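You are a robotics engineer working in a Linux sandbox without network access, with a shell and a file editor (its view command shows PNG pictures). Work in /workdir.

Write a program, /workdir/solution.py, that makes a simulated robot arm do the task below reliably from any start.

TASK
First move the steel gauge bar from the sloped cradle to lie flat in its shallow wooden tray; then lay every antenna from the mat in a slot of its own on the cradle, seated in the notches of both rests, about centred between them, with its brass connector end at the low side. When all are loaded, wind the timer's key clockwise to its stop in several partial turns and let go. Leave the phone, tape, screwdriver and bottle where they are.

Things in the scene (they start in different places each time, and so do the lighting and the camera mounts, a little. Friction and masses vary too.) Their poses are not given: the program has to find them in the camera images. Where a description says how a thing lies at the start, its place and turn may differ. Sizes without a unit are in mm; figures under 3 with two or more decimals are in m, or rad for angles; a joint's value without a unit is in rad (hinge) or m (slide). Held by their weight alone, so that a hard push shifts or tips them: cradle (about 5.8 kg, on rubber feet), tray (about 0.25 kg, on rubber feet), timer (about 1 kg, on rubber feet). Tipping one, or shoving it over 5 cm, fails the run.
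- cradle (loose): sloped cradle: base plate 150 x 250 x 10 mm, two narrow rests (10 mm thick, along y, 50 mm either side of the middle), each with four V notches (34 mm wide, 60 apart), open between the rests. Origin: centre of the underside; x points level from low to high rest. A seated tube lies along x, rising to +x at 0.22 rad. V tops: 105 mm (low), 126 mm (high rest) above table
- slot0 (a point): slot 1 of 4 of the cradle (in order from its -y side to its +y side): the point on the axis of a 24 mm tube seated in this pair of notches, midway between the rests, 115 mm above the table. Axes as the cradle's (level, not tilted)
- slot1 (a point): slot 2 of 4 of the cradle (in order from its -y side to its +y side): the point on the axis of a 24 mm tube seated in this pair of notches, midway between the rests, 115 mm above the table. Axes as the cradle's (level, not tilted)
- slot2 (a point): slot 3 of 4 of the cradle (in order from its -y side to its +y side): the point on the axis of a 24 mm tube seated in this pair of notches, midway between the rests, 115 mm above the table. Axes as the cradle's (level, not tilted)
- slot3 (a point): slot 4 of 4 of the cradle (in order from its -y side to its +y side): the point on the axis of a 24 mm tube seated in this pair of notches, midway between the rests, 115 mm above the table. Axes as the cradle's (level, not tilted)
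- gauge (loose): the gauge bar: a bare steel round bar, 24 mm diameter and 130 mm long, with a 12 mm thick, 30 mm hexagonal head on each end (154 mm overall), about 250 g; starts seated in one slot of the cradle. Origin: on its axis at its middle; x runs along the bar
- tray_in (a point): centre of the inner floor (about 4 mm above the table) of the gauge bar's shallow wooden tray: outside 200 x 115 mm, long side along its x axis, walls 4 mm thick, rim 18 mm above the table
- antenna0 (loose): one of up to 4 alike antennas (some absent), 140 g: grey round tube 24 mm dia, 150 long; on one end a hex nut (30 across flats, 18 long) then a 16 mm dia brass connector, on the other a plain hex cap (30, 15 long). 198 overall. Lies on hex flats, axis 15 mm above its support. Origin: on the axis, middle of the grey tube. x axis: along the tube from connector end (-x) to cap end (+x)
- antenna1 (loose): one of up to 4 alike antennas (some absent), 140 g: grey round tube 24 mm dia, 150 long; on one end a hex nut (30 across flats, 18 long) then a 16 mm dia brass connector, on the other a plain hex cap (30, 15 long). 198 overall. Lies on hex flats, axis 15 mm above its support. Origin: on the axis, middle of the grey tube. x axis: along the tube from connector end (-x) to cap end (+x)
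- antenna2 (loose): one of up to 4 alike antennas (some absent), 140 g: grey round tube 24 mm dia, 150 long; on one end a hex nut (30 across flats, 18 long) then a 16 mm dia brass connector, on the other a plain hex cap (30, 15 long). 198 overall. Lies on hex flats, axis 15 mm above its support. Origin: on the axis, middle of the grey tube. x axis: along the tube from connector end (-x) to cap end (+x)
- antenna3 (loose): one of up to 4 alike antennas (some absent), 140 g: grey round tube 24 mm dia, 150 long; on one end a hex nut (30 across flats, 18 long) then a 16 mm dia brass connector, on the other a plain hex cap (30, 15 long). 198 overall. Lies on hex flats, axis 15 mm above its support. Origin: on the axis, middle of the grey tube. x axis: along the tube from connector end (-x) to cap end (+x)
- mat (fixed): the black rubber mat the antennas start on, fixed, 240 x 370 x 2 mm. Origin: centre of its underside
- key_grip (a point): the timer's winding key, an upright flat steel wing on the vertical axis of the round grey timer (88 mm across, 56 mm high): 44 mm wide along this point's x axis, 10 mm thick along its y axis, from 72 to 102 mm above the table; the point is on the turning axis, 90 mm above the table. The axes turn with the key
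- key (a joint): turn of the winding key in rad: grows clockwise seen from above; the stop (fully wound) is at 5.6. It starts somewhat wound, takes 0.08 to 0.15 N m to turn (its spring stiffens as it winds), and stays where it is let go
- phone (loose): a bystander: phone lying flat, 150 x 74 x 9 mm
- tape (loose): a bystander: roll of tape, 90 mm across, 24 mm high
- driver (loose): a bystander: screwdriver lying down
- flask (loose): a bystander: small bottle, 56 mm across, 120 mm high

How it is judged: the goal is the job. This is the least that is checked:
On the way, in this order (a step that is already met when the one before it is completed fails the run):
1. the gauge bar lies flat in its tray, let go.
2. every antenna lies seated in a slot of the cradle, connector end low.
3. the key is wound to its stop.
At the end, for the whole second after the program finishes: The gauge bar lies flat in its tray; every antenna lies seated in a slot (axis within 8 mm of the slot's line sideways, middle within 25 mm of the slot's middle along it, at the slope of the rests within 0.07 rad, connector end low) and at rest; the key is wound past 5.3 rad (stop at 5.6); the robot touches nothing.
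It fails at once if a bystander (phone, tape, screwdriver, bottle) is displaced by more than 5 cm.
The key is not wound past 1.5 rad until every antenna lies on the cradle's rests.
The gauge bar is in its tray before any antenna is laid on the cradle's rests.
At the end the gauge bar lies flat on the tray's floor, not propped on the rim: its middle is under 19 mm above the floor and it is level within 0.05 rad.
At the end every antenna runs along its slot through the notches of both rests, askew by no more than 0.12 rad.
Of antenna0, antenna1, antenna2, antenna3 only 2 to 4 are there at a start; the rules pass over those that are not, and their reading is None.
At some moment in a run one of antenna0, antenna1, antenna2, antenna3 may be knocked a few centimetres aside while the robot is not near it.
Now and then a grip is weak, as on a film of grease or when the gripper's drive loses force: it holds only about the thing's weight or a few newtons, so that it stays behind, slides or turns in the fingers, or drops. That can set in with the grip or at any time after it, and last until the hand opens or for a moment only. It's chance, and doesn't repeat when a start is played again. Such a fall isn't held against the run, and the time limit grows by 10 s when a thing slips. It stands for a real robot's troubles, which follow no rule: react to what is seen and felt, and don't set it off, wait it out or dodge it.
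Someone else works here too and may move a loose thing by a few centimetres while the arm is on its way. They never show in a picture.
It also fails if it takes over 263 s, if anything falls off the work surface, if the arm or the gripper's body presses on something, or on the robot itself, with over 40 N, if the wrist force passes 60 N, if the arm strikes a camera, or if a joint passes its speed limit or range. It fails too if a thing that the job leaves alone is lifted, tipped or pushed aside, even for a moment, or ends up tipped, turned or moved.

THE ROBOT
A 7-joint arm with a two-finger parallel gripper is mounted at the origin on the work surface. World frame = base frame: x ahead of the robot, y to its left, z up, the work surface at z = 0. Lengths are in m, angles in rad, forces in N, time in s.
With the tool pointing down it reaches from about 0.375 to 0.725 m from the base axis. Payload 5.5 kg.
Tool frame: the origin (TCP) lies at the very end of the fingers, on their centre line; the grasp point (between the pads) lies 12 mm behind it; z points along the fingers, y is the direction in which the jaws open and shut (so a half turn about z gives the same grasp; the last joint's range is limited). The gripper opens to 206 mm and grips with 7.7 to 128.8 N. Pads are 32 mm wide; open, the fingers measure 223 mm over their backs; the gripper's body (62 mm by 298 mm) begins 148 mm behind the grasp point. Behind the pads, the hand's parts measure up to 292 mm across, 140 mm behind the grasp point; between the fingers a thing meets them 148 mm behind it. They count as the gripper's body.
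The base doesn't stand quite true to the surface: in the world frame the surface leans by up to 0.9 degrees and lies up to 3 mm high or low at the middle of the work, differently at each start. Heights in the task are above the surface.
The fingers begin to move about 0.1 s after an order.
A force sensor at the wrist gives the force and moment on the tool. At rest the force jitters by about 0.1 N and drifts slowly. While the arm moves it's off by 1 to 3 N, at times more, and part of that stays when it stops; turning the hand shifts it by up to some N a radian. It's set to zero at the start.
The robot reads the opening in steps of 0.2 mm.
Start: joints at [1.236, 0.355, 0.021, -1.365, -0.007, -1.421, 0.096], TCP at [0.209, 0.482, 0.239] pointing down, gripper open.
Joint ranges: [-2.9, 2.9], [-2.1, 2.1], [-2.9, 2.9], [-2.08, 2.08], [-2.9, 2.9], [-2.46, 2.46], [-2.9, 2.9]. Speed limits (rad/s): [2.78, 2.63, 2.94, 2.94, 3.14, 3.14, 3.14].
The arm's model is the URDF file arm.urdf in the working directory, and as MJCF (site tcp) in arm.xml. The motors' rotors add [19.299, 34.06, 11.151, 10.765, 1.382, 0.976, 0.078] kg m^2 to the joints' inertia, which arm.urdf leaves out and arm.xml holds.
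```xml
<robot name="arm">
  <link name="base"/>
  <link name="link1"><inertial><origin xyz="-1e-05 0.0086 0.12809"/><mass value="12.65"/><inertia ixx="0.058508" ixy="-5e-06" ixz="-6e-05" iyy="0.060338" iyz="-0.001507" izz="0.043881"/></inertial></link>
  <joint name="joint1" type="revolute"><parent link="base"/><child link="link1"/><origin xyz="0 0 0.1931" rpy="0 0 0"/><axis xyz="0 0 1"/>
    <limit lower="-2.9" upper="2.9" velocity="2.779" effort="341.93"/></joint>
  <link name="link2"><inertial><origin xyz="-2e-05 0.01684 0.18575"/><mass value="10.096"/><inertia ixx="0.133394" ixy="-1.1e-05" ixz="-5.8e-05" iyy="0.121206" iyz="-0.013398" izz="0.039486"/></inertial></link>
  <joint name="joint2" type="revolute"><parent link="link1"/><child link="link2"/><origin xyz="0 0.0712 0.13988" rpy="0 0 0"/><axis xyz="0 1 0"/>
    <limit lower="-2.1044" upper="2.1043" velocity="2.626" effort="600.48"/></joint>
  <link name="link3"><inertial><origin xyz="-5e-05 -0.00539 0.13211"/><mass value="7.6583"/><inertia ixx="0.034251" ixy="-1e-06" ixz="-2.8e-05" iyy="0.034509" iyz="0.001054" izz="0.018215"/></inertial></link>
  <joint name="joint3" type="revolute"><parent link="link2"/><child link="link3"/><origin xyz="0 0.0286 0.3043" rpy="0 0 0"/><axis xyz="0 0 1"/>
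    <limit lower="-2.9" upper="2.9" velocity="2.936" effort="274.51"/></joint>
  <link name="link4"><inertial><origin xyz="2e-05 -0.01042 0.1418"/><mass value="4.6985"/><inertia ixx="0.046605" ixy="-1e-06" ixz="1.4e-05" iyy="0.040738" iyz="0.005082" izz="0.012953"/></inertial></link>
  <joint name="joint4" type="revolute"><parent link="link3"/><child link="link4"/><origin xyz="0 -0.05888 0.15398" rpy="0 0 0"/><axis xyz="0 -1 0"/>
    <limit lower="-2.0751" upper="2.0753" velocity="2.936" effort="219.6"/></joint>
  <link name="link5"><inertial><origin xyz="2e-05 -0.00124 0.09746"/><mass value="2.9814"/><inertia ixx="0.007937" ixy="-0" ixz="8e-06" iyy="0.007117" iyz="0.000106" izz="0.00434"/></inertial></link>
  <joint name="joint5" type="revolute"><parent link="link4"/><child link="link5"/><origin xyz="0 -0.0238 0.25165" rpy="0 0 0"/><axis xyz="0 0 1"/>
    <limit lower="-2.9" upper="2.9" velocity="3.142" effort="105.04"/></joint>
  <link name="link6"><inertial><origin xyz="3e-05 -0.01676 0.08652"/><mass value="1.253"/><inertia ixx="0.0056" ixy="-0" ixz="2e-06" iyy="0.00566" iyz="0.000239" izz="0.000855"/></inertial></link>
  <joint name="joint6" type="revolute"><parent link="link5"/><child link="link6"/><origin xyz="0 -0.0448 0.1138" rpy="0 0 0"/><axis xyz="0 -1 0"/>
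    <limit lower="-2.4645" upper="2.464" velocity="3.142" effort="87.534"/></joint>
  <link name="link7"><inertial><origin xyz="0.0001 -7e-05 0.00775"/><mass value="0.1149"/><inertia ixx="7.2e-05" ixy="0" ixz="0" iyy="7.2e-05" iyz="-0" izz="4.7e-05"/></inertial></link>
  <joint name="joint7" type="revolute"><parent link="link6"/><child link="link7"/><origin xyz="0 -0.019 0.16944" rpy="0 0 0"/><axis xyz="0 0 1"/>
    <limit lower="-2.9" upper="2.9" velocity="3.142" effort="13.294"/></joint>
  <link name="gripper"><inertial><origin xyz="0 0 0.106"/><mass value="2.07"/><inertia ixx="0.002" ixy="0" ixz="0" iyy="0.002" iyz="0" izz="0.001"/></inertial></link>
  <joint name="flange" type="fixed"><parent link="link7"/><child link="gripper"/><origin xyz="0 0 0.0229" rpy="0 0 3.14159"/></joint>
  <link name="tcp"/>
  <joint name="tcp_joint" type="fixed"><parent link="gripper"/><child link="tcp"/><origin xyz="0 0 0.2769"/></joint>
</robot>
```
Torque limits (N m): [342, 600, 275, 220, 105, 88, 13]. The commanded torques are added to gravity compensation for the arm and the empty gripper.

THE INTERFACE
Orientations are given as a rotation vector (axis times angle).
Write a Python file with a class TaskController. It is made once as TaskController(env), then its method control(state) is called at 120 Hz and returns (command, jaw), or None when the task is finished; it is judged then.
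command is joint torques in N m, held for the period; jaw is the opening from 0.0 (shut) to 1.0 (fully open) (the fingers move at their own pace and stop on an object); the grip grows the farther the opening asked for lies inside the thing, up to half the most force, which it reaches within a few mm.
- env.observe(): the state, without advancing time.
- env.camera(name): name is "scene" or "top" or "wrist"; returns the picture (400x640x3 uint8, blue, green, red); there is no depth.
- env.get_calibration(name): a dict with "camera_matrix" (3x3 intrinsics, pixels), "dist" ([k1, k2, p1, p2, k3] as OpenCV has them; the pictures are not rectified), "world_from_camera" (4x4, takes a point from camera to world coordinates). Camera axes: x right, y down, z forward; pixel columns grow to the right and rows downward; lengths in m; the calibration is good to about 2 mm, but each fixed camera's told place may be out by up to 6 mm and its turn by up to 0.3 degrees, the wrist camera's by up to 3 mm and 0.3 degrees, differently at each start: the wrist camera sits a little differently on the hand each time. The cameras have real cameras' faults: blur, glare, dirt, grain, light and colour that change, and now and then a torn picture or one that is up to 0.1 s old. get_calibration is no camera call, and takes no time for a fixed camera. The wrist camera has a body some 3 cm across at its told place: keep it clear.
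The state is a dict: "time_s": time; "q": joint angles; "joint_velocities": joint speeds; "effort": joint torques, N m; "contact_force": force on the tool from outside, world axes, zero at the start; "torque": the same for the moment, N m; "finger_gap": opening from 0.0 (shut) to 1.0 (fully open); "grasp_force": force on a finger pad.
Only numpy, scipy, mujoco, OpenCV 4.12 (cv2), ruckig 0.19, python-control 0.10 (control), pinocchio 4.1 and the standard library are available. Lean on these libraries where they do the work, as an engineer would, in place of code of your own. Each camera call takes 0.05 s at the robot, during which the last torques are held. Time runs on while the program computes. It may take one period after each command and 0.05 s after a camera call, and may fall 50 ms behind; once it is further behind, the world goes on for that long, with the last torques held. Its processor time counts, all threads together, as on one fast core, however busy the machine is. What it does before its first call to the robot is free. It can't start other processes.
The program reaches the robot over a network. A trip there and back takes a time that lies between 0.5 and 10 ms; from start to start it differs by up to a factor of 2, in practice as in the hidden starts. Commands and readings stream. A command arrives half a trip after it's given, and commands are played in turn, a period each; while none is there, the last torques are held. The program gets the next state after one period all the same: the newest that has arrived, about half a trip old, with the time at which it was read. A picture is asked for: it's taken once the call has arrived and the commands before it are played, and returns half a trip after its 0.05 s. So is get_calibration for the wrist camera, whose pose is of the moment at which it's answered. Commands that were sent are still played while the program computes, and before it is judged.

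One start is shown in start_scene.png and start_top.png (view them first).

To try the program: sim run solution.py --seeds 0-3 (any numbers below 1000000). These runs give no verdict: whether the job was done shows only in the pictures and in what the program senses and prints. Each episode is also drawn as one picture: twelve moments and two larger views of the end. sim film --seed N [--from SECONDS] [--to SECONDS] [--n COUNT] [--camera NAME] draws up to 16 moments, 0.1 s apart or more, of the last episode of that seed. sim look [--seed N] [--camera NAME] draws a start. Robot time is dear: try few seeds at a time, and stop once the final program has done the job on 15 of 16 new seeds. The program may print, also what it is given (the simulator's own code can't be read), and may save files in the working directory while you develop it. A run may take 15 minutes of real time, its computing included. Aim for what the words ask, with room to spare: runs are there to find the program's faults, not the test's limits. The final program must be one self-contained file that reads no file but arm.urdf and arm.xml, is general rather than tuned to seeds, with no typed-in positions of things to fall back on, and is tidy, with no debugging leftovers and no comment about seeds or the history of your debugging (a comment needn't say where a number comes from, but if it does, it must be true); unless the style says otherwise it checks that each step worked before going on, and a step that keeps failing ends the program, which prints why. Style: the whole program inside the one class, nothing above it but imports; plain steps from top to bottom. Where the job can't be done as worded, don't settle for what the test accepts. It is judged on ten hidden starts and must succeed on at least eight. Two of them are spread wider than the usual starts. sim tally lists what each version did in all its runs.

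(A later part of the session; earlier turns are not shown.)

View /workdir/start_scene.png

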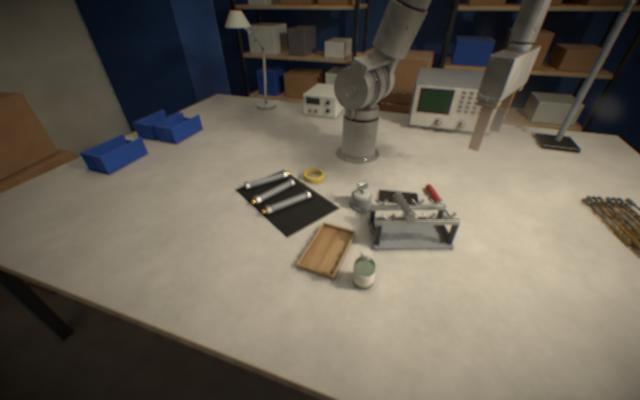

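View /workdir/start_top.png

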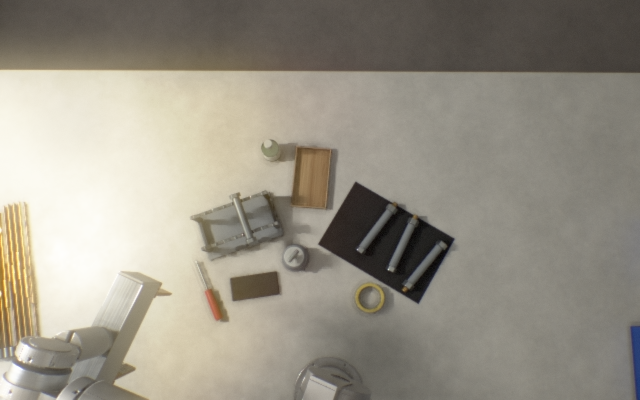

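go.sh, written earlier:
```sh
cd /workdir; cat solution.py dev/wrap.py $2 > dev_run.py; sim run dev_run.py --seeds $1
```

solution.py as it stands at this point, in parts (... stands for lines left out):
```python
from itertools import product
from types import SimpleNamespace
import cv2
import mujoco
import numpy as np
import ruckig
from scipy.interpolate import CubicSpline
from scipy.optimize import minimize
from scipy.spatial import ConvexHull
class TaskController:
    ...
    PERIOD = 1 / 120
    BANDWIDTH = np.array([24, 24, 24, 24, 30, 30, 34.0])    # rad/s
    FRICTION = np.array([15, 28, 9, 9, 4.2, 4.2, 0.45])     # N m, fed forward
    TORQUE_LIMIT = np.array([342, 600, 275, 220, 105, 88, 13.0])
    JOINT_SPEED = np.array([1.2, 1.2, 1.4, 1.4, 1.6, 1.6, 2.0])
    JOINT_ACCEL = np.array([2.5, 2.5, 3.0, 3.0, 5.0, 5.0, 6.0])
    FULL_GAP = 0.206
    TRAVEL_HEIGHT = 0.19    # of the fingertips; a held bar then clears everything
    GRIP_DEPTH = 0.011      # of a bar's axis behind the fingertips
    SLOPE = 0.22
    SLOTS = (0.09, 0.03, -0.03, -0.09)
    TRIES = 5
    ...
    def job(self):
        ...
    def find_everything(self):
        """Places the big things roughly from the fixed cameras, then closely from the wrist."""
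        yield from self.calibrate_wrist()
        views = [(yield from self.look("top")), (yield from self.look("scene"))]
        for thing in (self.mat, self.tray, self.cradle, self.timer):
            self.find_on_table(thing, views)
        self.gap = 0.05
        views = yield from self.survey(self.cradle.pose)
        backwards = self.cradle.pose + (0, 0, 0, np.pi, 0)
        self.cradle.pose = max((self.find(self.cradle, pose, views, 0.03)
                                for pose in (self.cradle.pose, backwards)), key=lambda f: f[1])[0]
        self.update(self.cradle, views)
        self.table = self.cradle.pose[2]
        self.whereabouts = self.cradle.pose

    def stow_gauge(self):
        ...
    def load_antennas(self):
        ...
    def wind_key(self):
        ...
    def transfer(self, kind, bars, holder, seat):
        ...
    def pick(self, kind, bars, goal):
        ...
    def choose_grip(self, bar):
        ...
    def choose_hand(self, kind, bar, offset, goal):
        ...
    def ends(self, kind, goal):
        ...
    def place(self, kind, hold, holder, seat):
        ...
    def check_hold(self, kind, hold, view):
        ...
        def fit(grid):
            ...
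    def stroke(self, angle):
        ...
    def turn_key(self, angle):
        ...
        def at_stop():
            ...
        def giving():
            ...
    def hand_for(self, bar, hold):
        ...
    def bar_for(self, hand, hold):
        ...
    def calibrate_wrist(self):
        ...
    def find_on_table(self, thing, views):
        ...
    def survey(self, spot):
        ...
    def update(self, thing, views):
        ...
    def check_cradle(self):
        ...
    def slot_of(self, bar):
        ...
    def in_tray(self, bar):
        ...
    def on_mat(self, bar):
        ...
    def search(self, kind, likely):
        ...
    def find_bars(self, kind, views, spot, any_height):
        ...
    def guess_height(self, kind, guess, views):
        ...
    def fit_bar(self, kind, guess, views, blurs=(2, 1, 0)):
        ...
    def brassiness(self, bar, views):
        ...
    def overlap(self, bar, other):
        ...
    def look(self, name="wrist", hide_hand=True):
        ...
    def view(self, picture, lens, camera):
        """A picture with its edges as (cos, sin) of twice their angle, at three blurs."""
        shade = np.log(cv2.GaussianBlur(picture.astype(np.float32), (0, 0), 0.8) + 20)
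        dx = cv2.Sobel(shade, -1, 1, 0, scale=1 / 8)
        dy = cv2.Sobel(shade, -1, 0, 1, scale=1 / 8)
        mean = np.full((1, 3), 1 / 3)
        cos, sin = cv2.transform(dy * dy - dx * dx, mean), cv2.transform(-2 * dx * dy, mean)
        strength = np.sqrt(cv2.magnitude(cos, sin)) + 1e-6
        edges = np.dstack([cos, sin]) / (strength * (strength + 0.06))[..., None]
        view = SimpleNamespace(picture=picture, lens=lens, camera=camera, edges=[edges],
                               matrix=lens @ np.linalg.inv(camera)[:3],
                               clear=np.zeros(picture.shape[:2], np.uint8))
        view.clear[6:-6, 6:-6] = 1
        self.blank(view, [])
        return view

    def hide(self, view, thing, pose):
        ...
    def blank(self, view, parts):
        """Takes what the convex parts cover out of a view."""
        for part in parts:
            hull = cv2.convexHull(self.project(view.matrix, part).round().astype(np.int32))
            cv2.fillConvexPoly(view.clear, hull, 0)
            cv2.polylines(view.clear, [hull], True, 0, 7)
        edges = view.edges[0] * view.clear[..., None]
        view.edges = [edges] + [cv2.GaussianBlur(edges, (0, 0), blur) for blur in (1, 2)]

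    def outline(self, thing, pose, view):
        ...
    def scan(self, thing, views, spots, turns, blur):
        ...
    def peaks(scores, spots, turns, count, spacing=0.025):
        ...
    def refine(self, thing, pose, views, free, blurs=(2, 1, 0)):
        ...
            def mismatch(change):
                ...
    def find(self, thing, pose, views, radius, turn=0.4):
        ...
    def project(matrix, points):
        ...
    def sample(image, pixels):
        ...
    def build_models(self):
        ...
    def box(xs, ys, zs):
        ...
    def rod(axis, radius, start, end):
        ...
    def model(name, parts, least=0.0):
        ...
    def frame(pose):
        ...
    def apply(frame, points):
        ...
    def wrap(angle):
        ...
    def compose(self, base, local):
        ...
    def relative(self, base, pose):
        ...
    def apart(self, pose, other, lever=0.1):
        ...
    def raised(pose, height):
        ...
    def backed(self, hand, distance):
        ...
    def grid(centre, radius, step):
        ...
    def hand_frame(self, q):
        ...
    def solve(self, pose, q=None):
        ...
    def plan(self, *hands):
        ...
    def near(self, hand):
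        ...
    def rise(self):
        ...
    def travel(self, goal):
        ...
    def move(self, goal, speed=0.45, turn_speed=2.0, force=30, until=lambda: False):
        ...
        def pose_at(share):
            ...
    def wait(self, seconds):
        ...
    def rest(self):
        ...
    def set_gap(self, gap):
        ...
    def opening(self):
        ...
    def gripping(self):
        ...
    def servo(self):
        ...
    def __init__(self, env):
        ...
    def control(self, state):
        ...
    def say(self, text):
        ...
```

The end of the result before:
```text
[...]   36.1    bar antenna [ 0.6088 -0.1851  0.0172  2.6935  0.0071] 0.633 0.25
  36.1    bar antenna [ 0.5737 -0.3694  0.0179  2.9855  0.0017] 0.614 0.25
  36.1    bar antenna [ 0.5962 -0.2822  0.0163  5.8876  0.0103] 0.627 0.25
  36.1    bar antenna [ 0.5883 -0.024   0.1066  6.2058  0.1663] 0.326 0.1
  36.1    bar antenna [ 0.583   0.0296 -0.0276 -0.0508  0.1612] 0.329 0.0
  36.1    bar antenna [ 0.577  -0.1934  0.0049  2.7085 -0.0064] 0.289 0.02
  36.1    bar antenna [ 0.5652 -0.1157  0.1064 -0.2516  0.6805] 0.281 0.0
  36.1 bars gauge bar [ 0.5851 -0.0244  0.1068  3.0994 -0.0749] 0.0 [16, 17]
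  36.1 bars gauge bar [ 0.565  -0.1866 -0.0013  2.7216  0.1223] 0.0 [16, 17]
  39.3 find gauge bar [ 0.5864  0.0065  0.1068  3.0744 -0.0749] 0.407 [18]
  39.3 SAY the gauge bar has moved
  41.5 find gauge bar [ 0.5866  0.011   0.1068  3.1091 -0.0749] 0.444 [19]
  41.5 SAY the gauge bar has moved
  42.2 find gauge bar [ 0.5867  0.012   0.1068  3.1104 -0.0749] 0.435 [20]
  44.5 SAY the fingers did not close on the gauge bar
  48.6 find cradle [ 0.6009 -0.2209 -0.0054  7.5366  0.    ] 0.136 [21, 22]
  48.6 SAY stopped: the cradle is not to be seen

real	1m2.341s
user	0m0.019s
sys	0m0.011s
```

```bash
cd /workdir; rm data/run_*; cat > dev/collect.py <<'E'
_W=TaskController
class TaskController(_W):
    def job(s):
        yield from s.calibrate_wrist()
        yield from s.look('top'); yield from s.look('scene')
        if FULL:
            s.gap=.05
            for p in((.57,.2),(.55,-.28)): yield from s.survey(np.array(p))
E
(echo FULL=True; cat dev/collect.py) > dev/c1.py; (echo FULL=False; cat dev/collect.py) > dev/c2.py
sh dev/go.sh 1-10 dev/c1.py | grep -E "tag|ran|rror" | paste - -; mkdir -p data/full data/short; mv data/run_*.pkl data/full; grep -h mount data/run_*.txt; rm data/run_*.txt; sh dev/go.sh 11-34 dev/c2.py | grep -cE "tag"; mv data/run_*.pkl data/short; rm data/run_*.txt
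```

```text
seed 1: ran (9.29 s)	    tag 03b6e87f
seed 2: ran (9.25 s)	    tag 7da1e480
seed 3: ran (9.23 s)	    tag 07f47f71
seed 4: ran (9.27 s)	    tag 2d990c87
seed 5: ran (9.26 s)	    tag 4d77c161
seed 6: ran (9.22 s)	    tag 9f11e4d4
seed 7: ran (9.23 s)	    tag 44094f07
seed 8: ran (9.27 s)	    tag 1c0dd75d
seed 9: ran (9.25 s)	    tag 42895ed3
seed 10: ran (9.29 s)	    tag 72815fcd
   0.5 mount [0.0803 0.0198 0.256 ]
   0.5 mount [0.0799 0.0232 0.2559]
   0.5 mount [0.08   0.0212 0.2559]
   0.5 mount [0.0803 0.0237 0.2559]
   0.5 mount [0.0792 0.0225 0.256 ]
   0.5 mount [0.0799 0.0214 0.2559]
   0.5 mount [0.0767 0.0242 0.256 ]
   0.5 mount [0.0827 0.0215 0.256 ]
   0.5 mount [0.0827 0.0243 0.2559]
   0.5 mount [0.0784 0.0253 0.256 ]
24
```

```bash
cd /workdir; cat > dev/off.py <<'E'
import sys,pickle,glob,time,numpy as np,cv2
sys.path.insert(0,'/workdir');np.set_printoptions(precision=4,suppress=True,linewidth=170)
from solution import TaskController as T
class Env:
    def observe(s): return dict(q=[1.236,0.355,0.021,-1.365,-0.007,-1.421,0.096],time_s=0,finger_gap=1.)
    def get_calibration(s,n): return None
c=T(Env())
def load(f): return pickle.load(open(f,'rb'))
def mk(r):
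    v=c.view(r['picture'],r['lens'],r['camera']);v.clear=r['clear'].copy();c.blank(v,[]);return v
def things(n): return {t.name:t for t in(c.mat,c.tray,c.cradle,c.timer,c.gauge,c.antenna)}[n]
def draw(v,fits,z=2):
    im=cv2.resize(cv2.convertScaleAbs(v.picture,alpha=120/np.median(v.picture[:280])),None,fx=z,fy=z,interpolation=cv2.INTER_CUBIC)
    for t,p in fits:
      for t in ([t,c.key] if t is c.timer else [t]):
        for u in c.project(v.matrix@c.frame(p),c.outline(t,p,v)[0]): cv2.circle(im,tuple(np.round((u+.5)*z-.5).astype(int).tolist()),z//3,(0,0,255),-1)
    return im
def sheet(ims,n,f='m.png'):
    ims=list(ims)+[ims[0]*0]*(-len(ims)%n);cv2.imwrite('/workdir/'+f,np.vstack([np.hstack(ims[i:i+n]) for i in range(0,len(ims),n)]))
E
cat > dev/t1.py <<'E'
from off import *
fs=sorted(glob.glob('data/full/*'))+sorted(glob.glob('data/short/*'))
for f in fs[:12]:
    r=load(f)[1];print([ (x['lens'][[0,1,0,1],[0,1,2,2]]) for x in r[:3]])
r=load(fs[0])[1];v=mk(r[3]);v2=mk(r[1])
o=[]
for v in (mk(r[0]),v,v2):
    o+=[v.picture//(2-v.clear[...,None]),cv2.cvtColor((np.hypot(*v.edges[0].transpose(2,0,1))*255).astype('u1'),8)]
sheet(o,2)
sheet([cv2.convertScaleAbs(load(f)[1][0]['picture'][190:290,150:530],alpha=1.3) for f in fs],4,'m2.png')
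E
python dev/t1.py
```

View /workdir/m.png

View /workdir/m2.png

```text
[array([255.8889, 269.5556, 319.5   , 199.5   ]), array([504.2222, 504.2222, 333.5   , 211.3889]), array([280.5926, 280.5926, 319.5   , 199.5   ])]
[array([255.8889, 269.5556, 319.5   , 199.5   ]), array([504.2222, 504.2222, 333.5   , 211.3889]), array([280.5926, 280.5926, 319.5   , 199.5   ])]
[array([255.8889, 269.5556, 319.5   , 199.5   ]), array([504.2222, 504.2222, 333.5   , 211.3889]), array([280.5926, 280.5926, 319.5   , 199.5   ])]
[array([255.8889, 269.5556, 319.5   , 199.5   ]), array([504.2222, 504.2222, 333.5   , 211.3889]), array([280.5926, 280.5926, 319.5   , 199.5   ])]
[array([255.8889, 269.5556, 319.5   , 199.5   ]), array([504.2222, 504.2222, 333.5   , 211.3889]), array([280.5926, 280.5926, 319.5   , 199.5   ])]
[array([255.8889, 269.5556, 319.5   , 199.5   ]), array([504.2222, 504.2222, 333.5   , 211.3889]), array([280.5926, 280.5926, 319.5   , 199.5   ])]
[array([255.8889, 269.5556, 319.5   , 199.5   ]), array([504.2222, 504.2222, 333.5   , 211.3889]), array([280.5926, 280.5926, 319.5   , 199.5   ])]
[array([255.8889, 269.5556, 319.5   , 199.5   ]), array([504.2222, 504.2222, 333.5   , 211.3889]), array([280.5926, 280.5926, 319.5   , 199.5   ])]
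[array([255.8889, 269.5556, 319.5   , 199.5   ]), array([504.2222, 504.2222, 333.5   , 211.3889]), array([280.5926, 280.5926, 319.5   , 199.5   ])]
[array([255.8889, 269.5556, 319.5   , 199.5   ]), array([504.2222, 504.2222, 333.5   , 211.3889]), array([280.5926, 280.5926, 319.5   , 199.5   ])]
[array([255.8889, 269.5556, 319.5   , 199.5   ]), array([504.2222, 504.2222, 333.5   , 211.3889]), array([280.5926, 280.5926, 319.5   , 199.5   ])]
[array([255.8889, 269.5556, 319.5   , 199.5   ]), array([504.2222, 504.2222, 333.5   , 211.3889]), array([280.5926, 280.5926, 319.5   , 199.5   ])]
```

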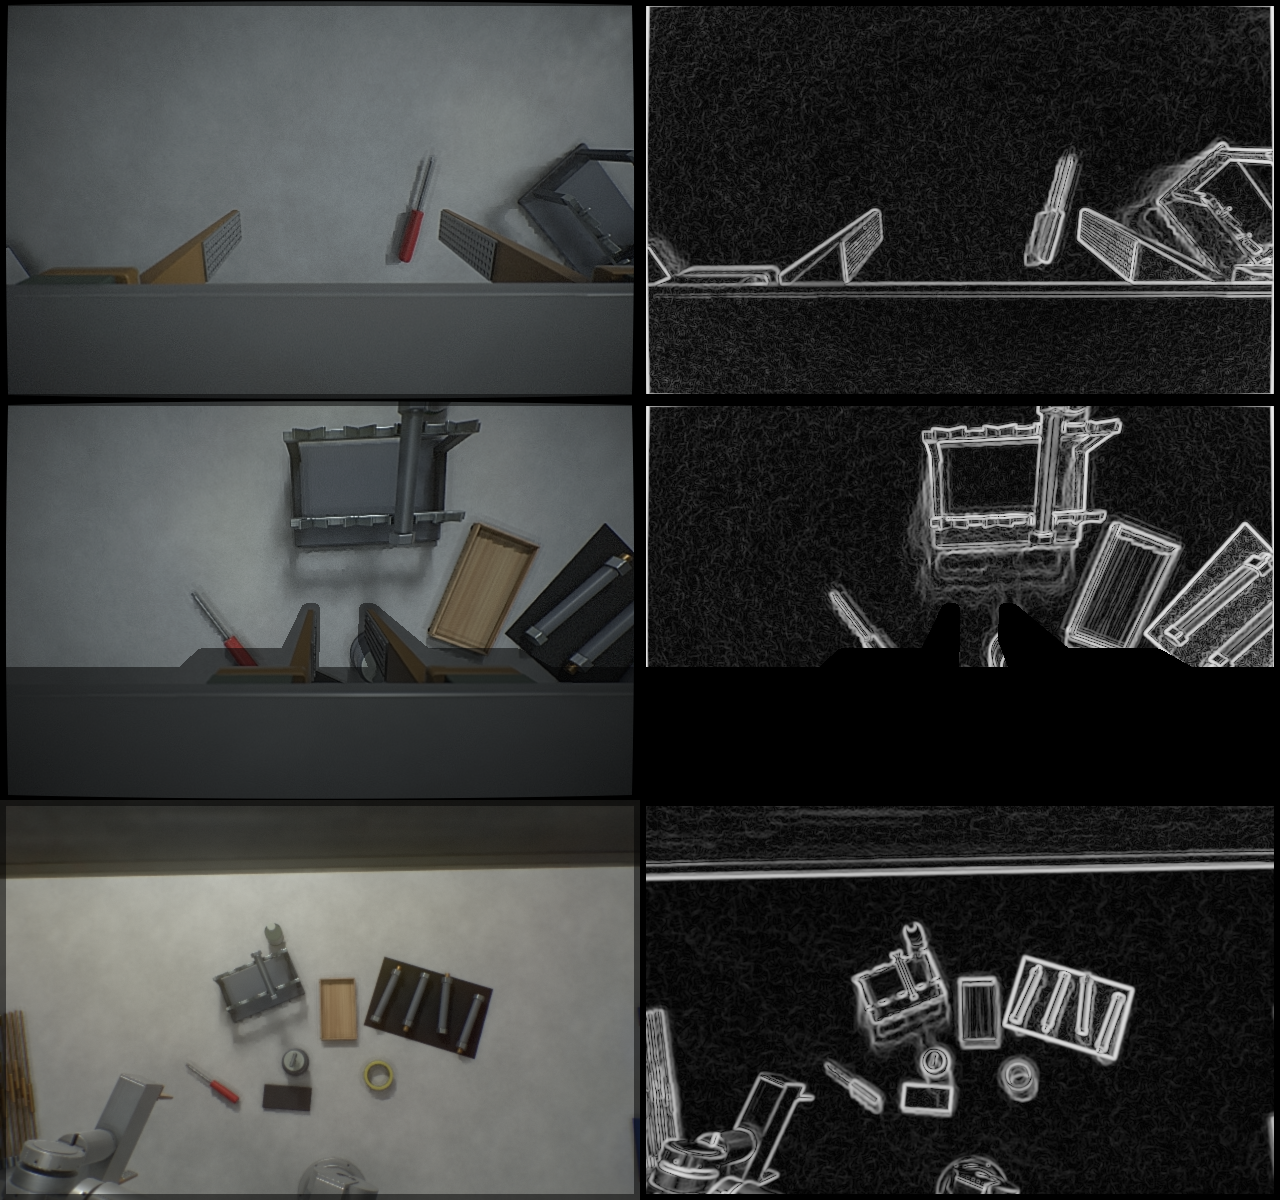

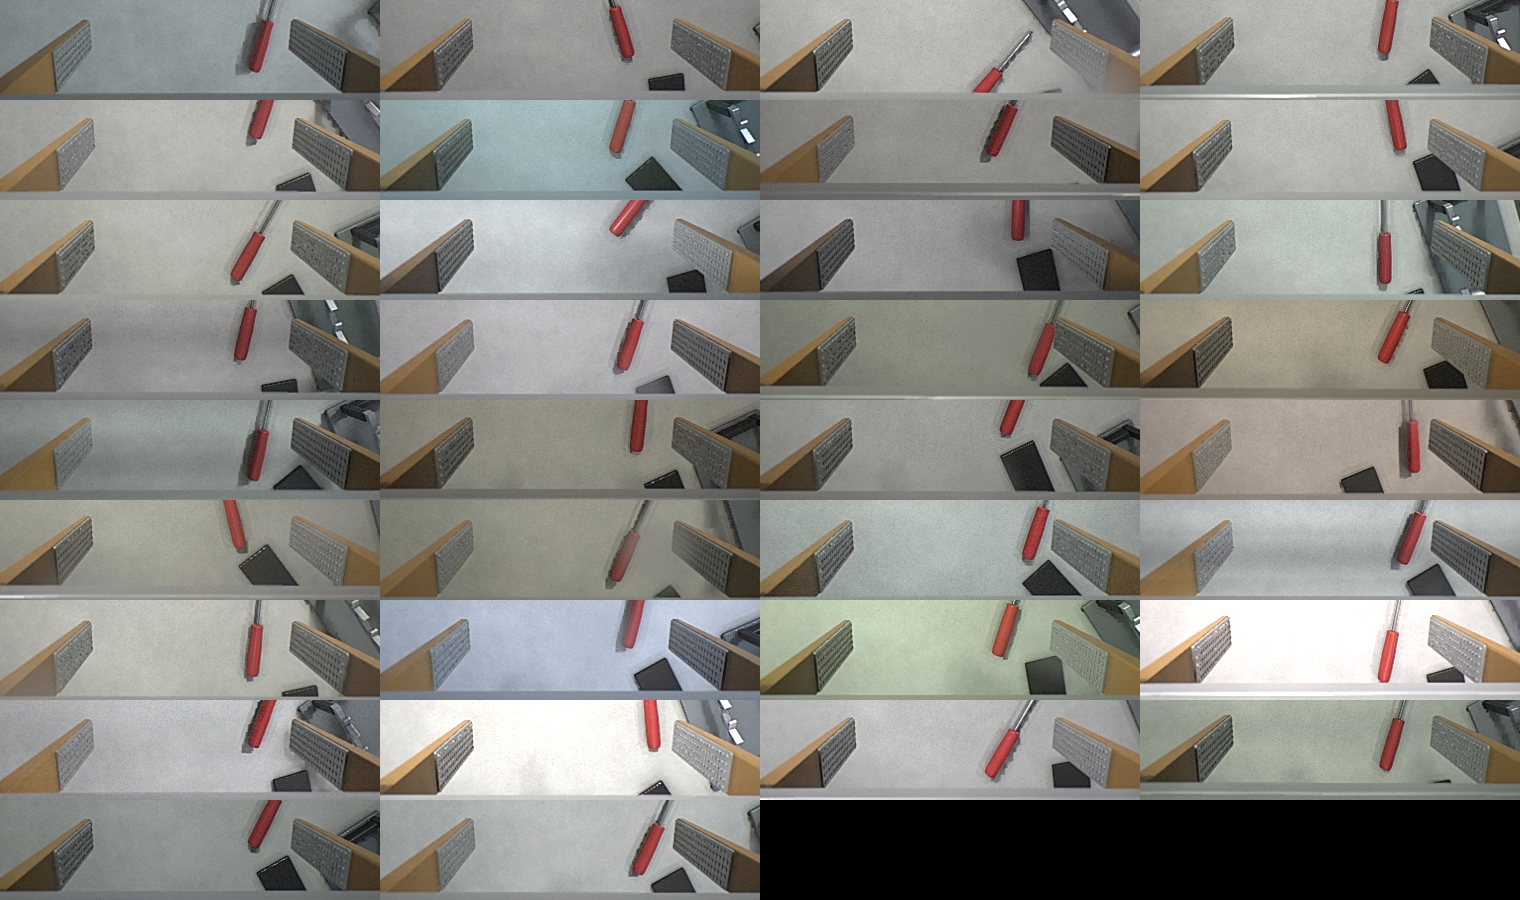

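```bash
cd /workdir; python - <<'E'
import re
s=open('solution.py').read()
def rep(a,b):
    global s
    assert s.count(a)==1,(a,s.count(a)); s=s.replace(a,b)
rep('''        edges = np.dstack([cos, sin]) / (strength * (strength + 0.06))[..., None]
''','''        ridge = np.square(np.square(strength / cv2.dilate(strength, np.ones((3, 3)))))
        edges = np.dstack([cos, sin]) * (ridge / (strength * (strength + 0.025)))[..., None]
''')
rep("view.clear[6:-6, 6:-6] = 1","view.clear[8:-8, 14:-14] = 1")
rep('''        view.edges = [edges] + [cv2.GaussianBlur(edges, (0, 0), blur) for blur in (1, 2)]''',
'''        view.edges = [edges] + [cv2.GaussianBlur(edges, (0, 0), blur) for blur in (1, 2)]''')
rep('''            self.find_on_table(thing, views)
''','''            self.find_on_table(thing, views)
            self.hide(views[0], thing, thing.pose)
''')
open('solution.py','w').write(s)
E
cat > dev/t2.py <<'E'
from off import *
fs=sorted(glob.glob('data/full/*'))+sorted(glob.glob('data/short/*'));o=[]
import builtins,solution
def mx(x,*a,**k):
    if 'key' in k and isinstance(x,list) and x and isinstance(x[0],tuple) and len(x[0])==2 and np.isscalar(x[0][0]):
        y=sorted(x,key=lambda f:-f[0]);n=[f[0] for f in y if np.linalg.norm(f[1][:2]-y[0][1][:2])>.04]+[0]
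        print('%.2f/%.2f'%(y[0][0],n[0]),y[0][1][[0,1,3]].round(2),end=' | ')
    return builtins.max(x,*a,**k)
solution.max=mx
for f in fs:
    r=load(f)[1];vs=[mk(r[1]),mk(r[2])];t=time.time();fit=[]
    for th in(c.mat,c.tray,c.cradle,c.timer):
        c.find_on_table(th,vs);c.hide(vs[0],th,th.pose);fit.append((th,th.pose))
    print(round(time.time()-t,1));o.append(cv2.resize(draw(vs[0],fit)[200:680,340:1100],None,fx=.5,fy=.5,interpolation=cv2.INTER_AREA))
sheet(o,5)
E
python dev/t2.py
```

View /workdir/m.png

```text
1.02/0.64 [ 0.57 -0.31 -0.32] | 0.71/0.42 [ 0.57 -0.01 -0.01] | 0.30/0.16 [0.65 0.22 0.39] | 0.65/0.54 [ 0.4   0.12 -0.01] | 0.7
0.99/0.67 [ 0.47 -0.28  0.24] | 0.67/0.28 [ 0.67 -0.09  0.01] | 0.14/0.11 [0.66 0.08 1.8 ] | 0.52/0.49 [ 0.5   0.06 -0.03] | 0.7
1.10/0.77 [ 0.48 -0.22 -0.04] | 0.79/0.38 [ 0.71  0.04 -0.04] | 0.41/0.21 [0.46 0.32 0.31] | 0.56/0.50 [0.52 0.12 0.01] | 0.6
1.08/0.82 [ 0.61 -0.27 -0.37] | 0.64/0.47 [ 0.67 -0.01 -0.05] | 0.30/0.20 [0.5  0.2  0.03] | 0.53/0.34 [ 0.45 -0.09  0.01] | 0.6
1.10/0.82 [ 0.54 -0.41 -0.51] | 0.76/0.33 [ 0.61 -0.12 -0.07] | 0.38/0.16 [0.56 0.29 0.31] | 0.56/0.35 [ 0.45 -0.13 -0.04] | 0.6
0.99/0.65 [ 0.47 -0.38 -0.45] | 0.69/0.40 [ 0.66 -0.   -0.04] | 0.42/0.21 [0.51 0.24 0.09] | 0.62/0.51 [ 0.56 -0.11  0.02] | 0.6
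0.99/0.00 [ 0.5  -0.31 -0.57] | 0.79/0.32 [ 0.7  -0.09 -0.04] | 0.25/0.14 [0.66 0.17 0.11] | 0.60/0.52 [ 0.54 -0.05  0.02] | 0.6
1.05/0.73 [ 0.5  -0.4  -0.56] | 0.74/0.39 [ 0.7  -0.09 -0.04] | 0.38/0.13 [0.54 0.12 0.04] | 0.62/0.39 [ 0.41 -0.12 -0.  ] | 0.6
0.94/0.65 [ 0.5  -0.38 -0.58] | 0.74/0.48 [ 0.71 -0.13 -0.06] | 0.42/0.15 [0.55 0.17 0.03] | 0.56/0.51 [ 0.33 -0.16 -0.  ] | 0.6
1.11/0.81 [ 0.46 -0.4  -0.13] | 0.75/0.36 [ 0.68 -0.07  0.07] | 0.43/0.17 [0.59 0.17 0.15] | 0.60/0.41 [ 0.45 -0.1   0.01] | 0.6
1.10/0.66 [ 0.5  -0.35  0.02] | 0.67/0.40 [ 0.69  0.05 -0.07] | 0.39/0.17 [0.6  0.31 0.26] | 0.57/0.44 [ 0.45 -0.05  0.  ] | 0.6
1.14/0.85 [ 0.44 -0.23 -0.34] | 0.82/0.44 [ 0.68  0.03 -0.  ] | 0.42/0.15 [0.43 0.27 0.01] | 0.54/0.52 [ 0.5   0.07 -0.04] | 0.6
0.93/0.70 [ 0.48 -0.18  0.04] | 0.82/0.30 [ 0.71 -0.09  0.  ] | 0.40/0.14 [0.48 0.32 0.02] | 0.59/0.50 [ 0.55  0.1  -0.06] | 0.6
1.05/0.71 [ 0.45 -0.36 -0.53] | 0.79/0.35 [ 0.68 -0.12 -0.07] | 0.35/0.13 [0.68 0.18 0.35] | 0.60/0.52 [ 0.51 -0.11  0.02] | 0.6
1.03/0.65 [ 0.51 -0.32 -0.12] | 0.80/0.46 [ 0.68 -0.07  0.07] | 0.20/0.14 [0.62 0.19 0.11] | 0.55/0.47 [0.43 0.01 0.03] | 0.6
0.95/0.56 [ 0.53 -0.39 -0.46] | 0.89/0.39 [ 0.6  -0.09  0.01] | 0.40/0.22 [0.56 0.27 0.14] | 0.59/0.50 [ 0.43  0.02 -0.01] | 0.6
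1.15/0.89 [ 0.58 -0.32 -0.6 ] | 0.69/0.25 [ 0.7  -0.01 -0.  ] | 0.34/0.12 [0.54 0.22 0.07] | 0.56/0.55 [ 0.51 -0.06  0.  ] | 0.6
1.18/0.68 [ 0.53 -0.38 -0.35] | 0.74/0.44 [0.71 0.07 0.02] | 0.36/0.17 [0.48 0.18 0.03] | 0.62/0.40 [ 0.52 -0.11 -0.03] | 0.6
1.14/0.83 [ 0.45 -0.38 -0.31] | 0.89/0.39 [ 0.59 -0.11  0.02] | 0.20/0.19 [0.45 0.08 1.69] | 0.60/0.48 [ 0.42 -0.04 -0.02] | 0.6
1.07/0.73 [ 0.45 -0.31 -0.52] | 0.72/0.34 [ 0.67 -0.1   0.06] | 0.37/0.13 [0.62 0.28 0.15] | 0.53/0.48 [ 0.32 -0.15 -0.05] | 0.6
1.13/0.68 [ 0.47 -0.2  -0.32] | 0.65/0.36 [0.67 0.05 0.06] | 0.38/0.19 [0.61 0.25 0.02] | 0.52/0.51 [ 0.31 -0.11  0.04] | 0.6
1.05/0.69 [ 0.63 -0.24 -0.51] | 0.80/0.40 [0.69 0.07 0.03] | 0.42/0.17 [0.57 0.32 0.03] | 0.61/0.52 [ 0.5  -0.03 -0.02] | 0.6
1.18/0.81 [ 0.59 -0.34 -0.11] | 0.69/0.36 [ 0.68 -0.09  0.02] | 0.41/0.23 [0.65 0.15 0.11] | 0.65/0.45 [ 0.5  -0.09 -0.01] | 0.6
1.21/0.73 [ 0.43 -0.39  0.03] | 0.70/0.26 [ 0.64 -0.11  0.04] | 0.32/0.12 [0.68 0.14 0.14] | 0.61/0.46 [ 0.46 -0.07  0.01] | 0.6
1.06/0.67 [ 0.49 -0.4  -0.68] | 0.76/0.40 [ 0.68  0.07 -0.03] | 0.37/0.20 [0.53 0.29 0.28] | 0.61/0.53 [ 0.46  0.06 -0.01] | 0.6
0.92/0.58 [ 0.45 -0.3   0.21] | 0.81/0.27 [ 0.71 -0.1   0.06] | 0.36/0.11 [0.55 0.16 0.02] | 0.62/0.48 [ 0.46 -0.03 -0.03] | 0.6
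0.97/0.61 [ 0.45 -0.27  0.12] | 0.78/0.35 [ 0.67 -0.05  0.02] | 0.38/0.14 [0.56 0.23 0.26] | 0.58/0.48 [0.43 0.08 0.03] | 0.6
0.96/0.64 [ 0.53 -0.33 -0.29] | 0.79/0.39 [ 0.62 -0.04 -0.01] | 0.43/0.17 [0.57 0.34 0.2 ] | 0.66/0.44 [ 0.42 -0.08  0.02] | 0.7
1.08/0.67 [ 0.6  -0.32  0.24] | 0.67/0.38 [0.65 0.03 0.03] | 0.38/0.16 [0.5  0.26 0.25] | 0.65/0.45 [ 0.45 -0.02  0.03] | 0.6
1.25/0.78 [ 0.61 -0.29  0.16] | 0.77/0.33 [ 0.68  0.07 -0.04] | 0.38/0.12 [0.49 0.3  0.04] | 0.61/0.52 [ 0.51 -0.05  0.02] | 0.7
1.06/0.70 [ 0.58 -0.31 -0.47] | 0.75/0.39 [ 0.66  0.01 -0.05] | 0.41/0.21 [0.61 0.29 0.13] | 0.56/0.38 [0.45 0.01 0.01] | 0.6
1.13/0.82 [ 0.59 -0.33 -0.37] | 0.80/0.37 [ 0.64 -0.05 -0.07] | 0.29/0.29 [0.55 0.2  0.1 ] | 0.54/0.50 [ 0.45 -0.09  0.05] | 0.6
1.18/0.75 [ 0.46 -0.38 -0.37] | 0.76/0.33 [ 0.63 -0.06 -0.05] | 0.24/0.13 [0.51 0.13 0.22] | 0.59/0.40 [ 0.42 -0.09 -0.01] | 0.6
1.12/0.74 [ 0.54 -0.38 -0.55] | 0.69/0.38 [ 0.59 -0.03  0.05] | 0.33/0.14 [0.62 0.19 0.11] | 0.61/0.53 [ 0.42 -0.13 -0.02] | 0.6
```

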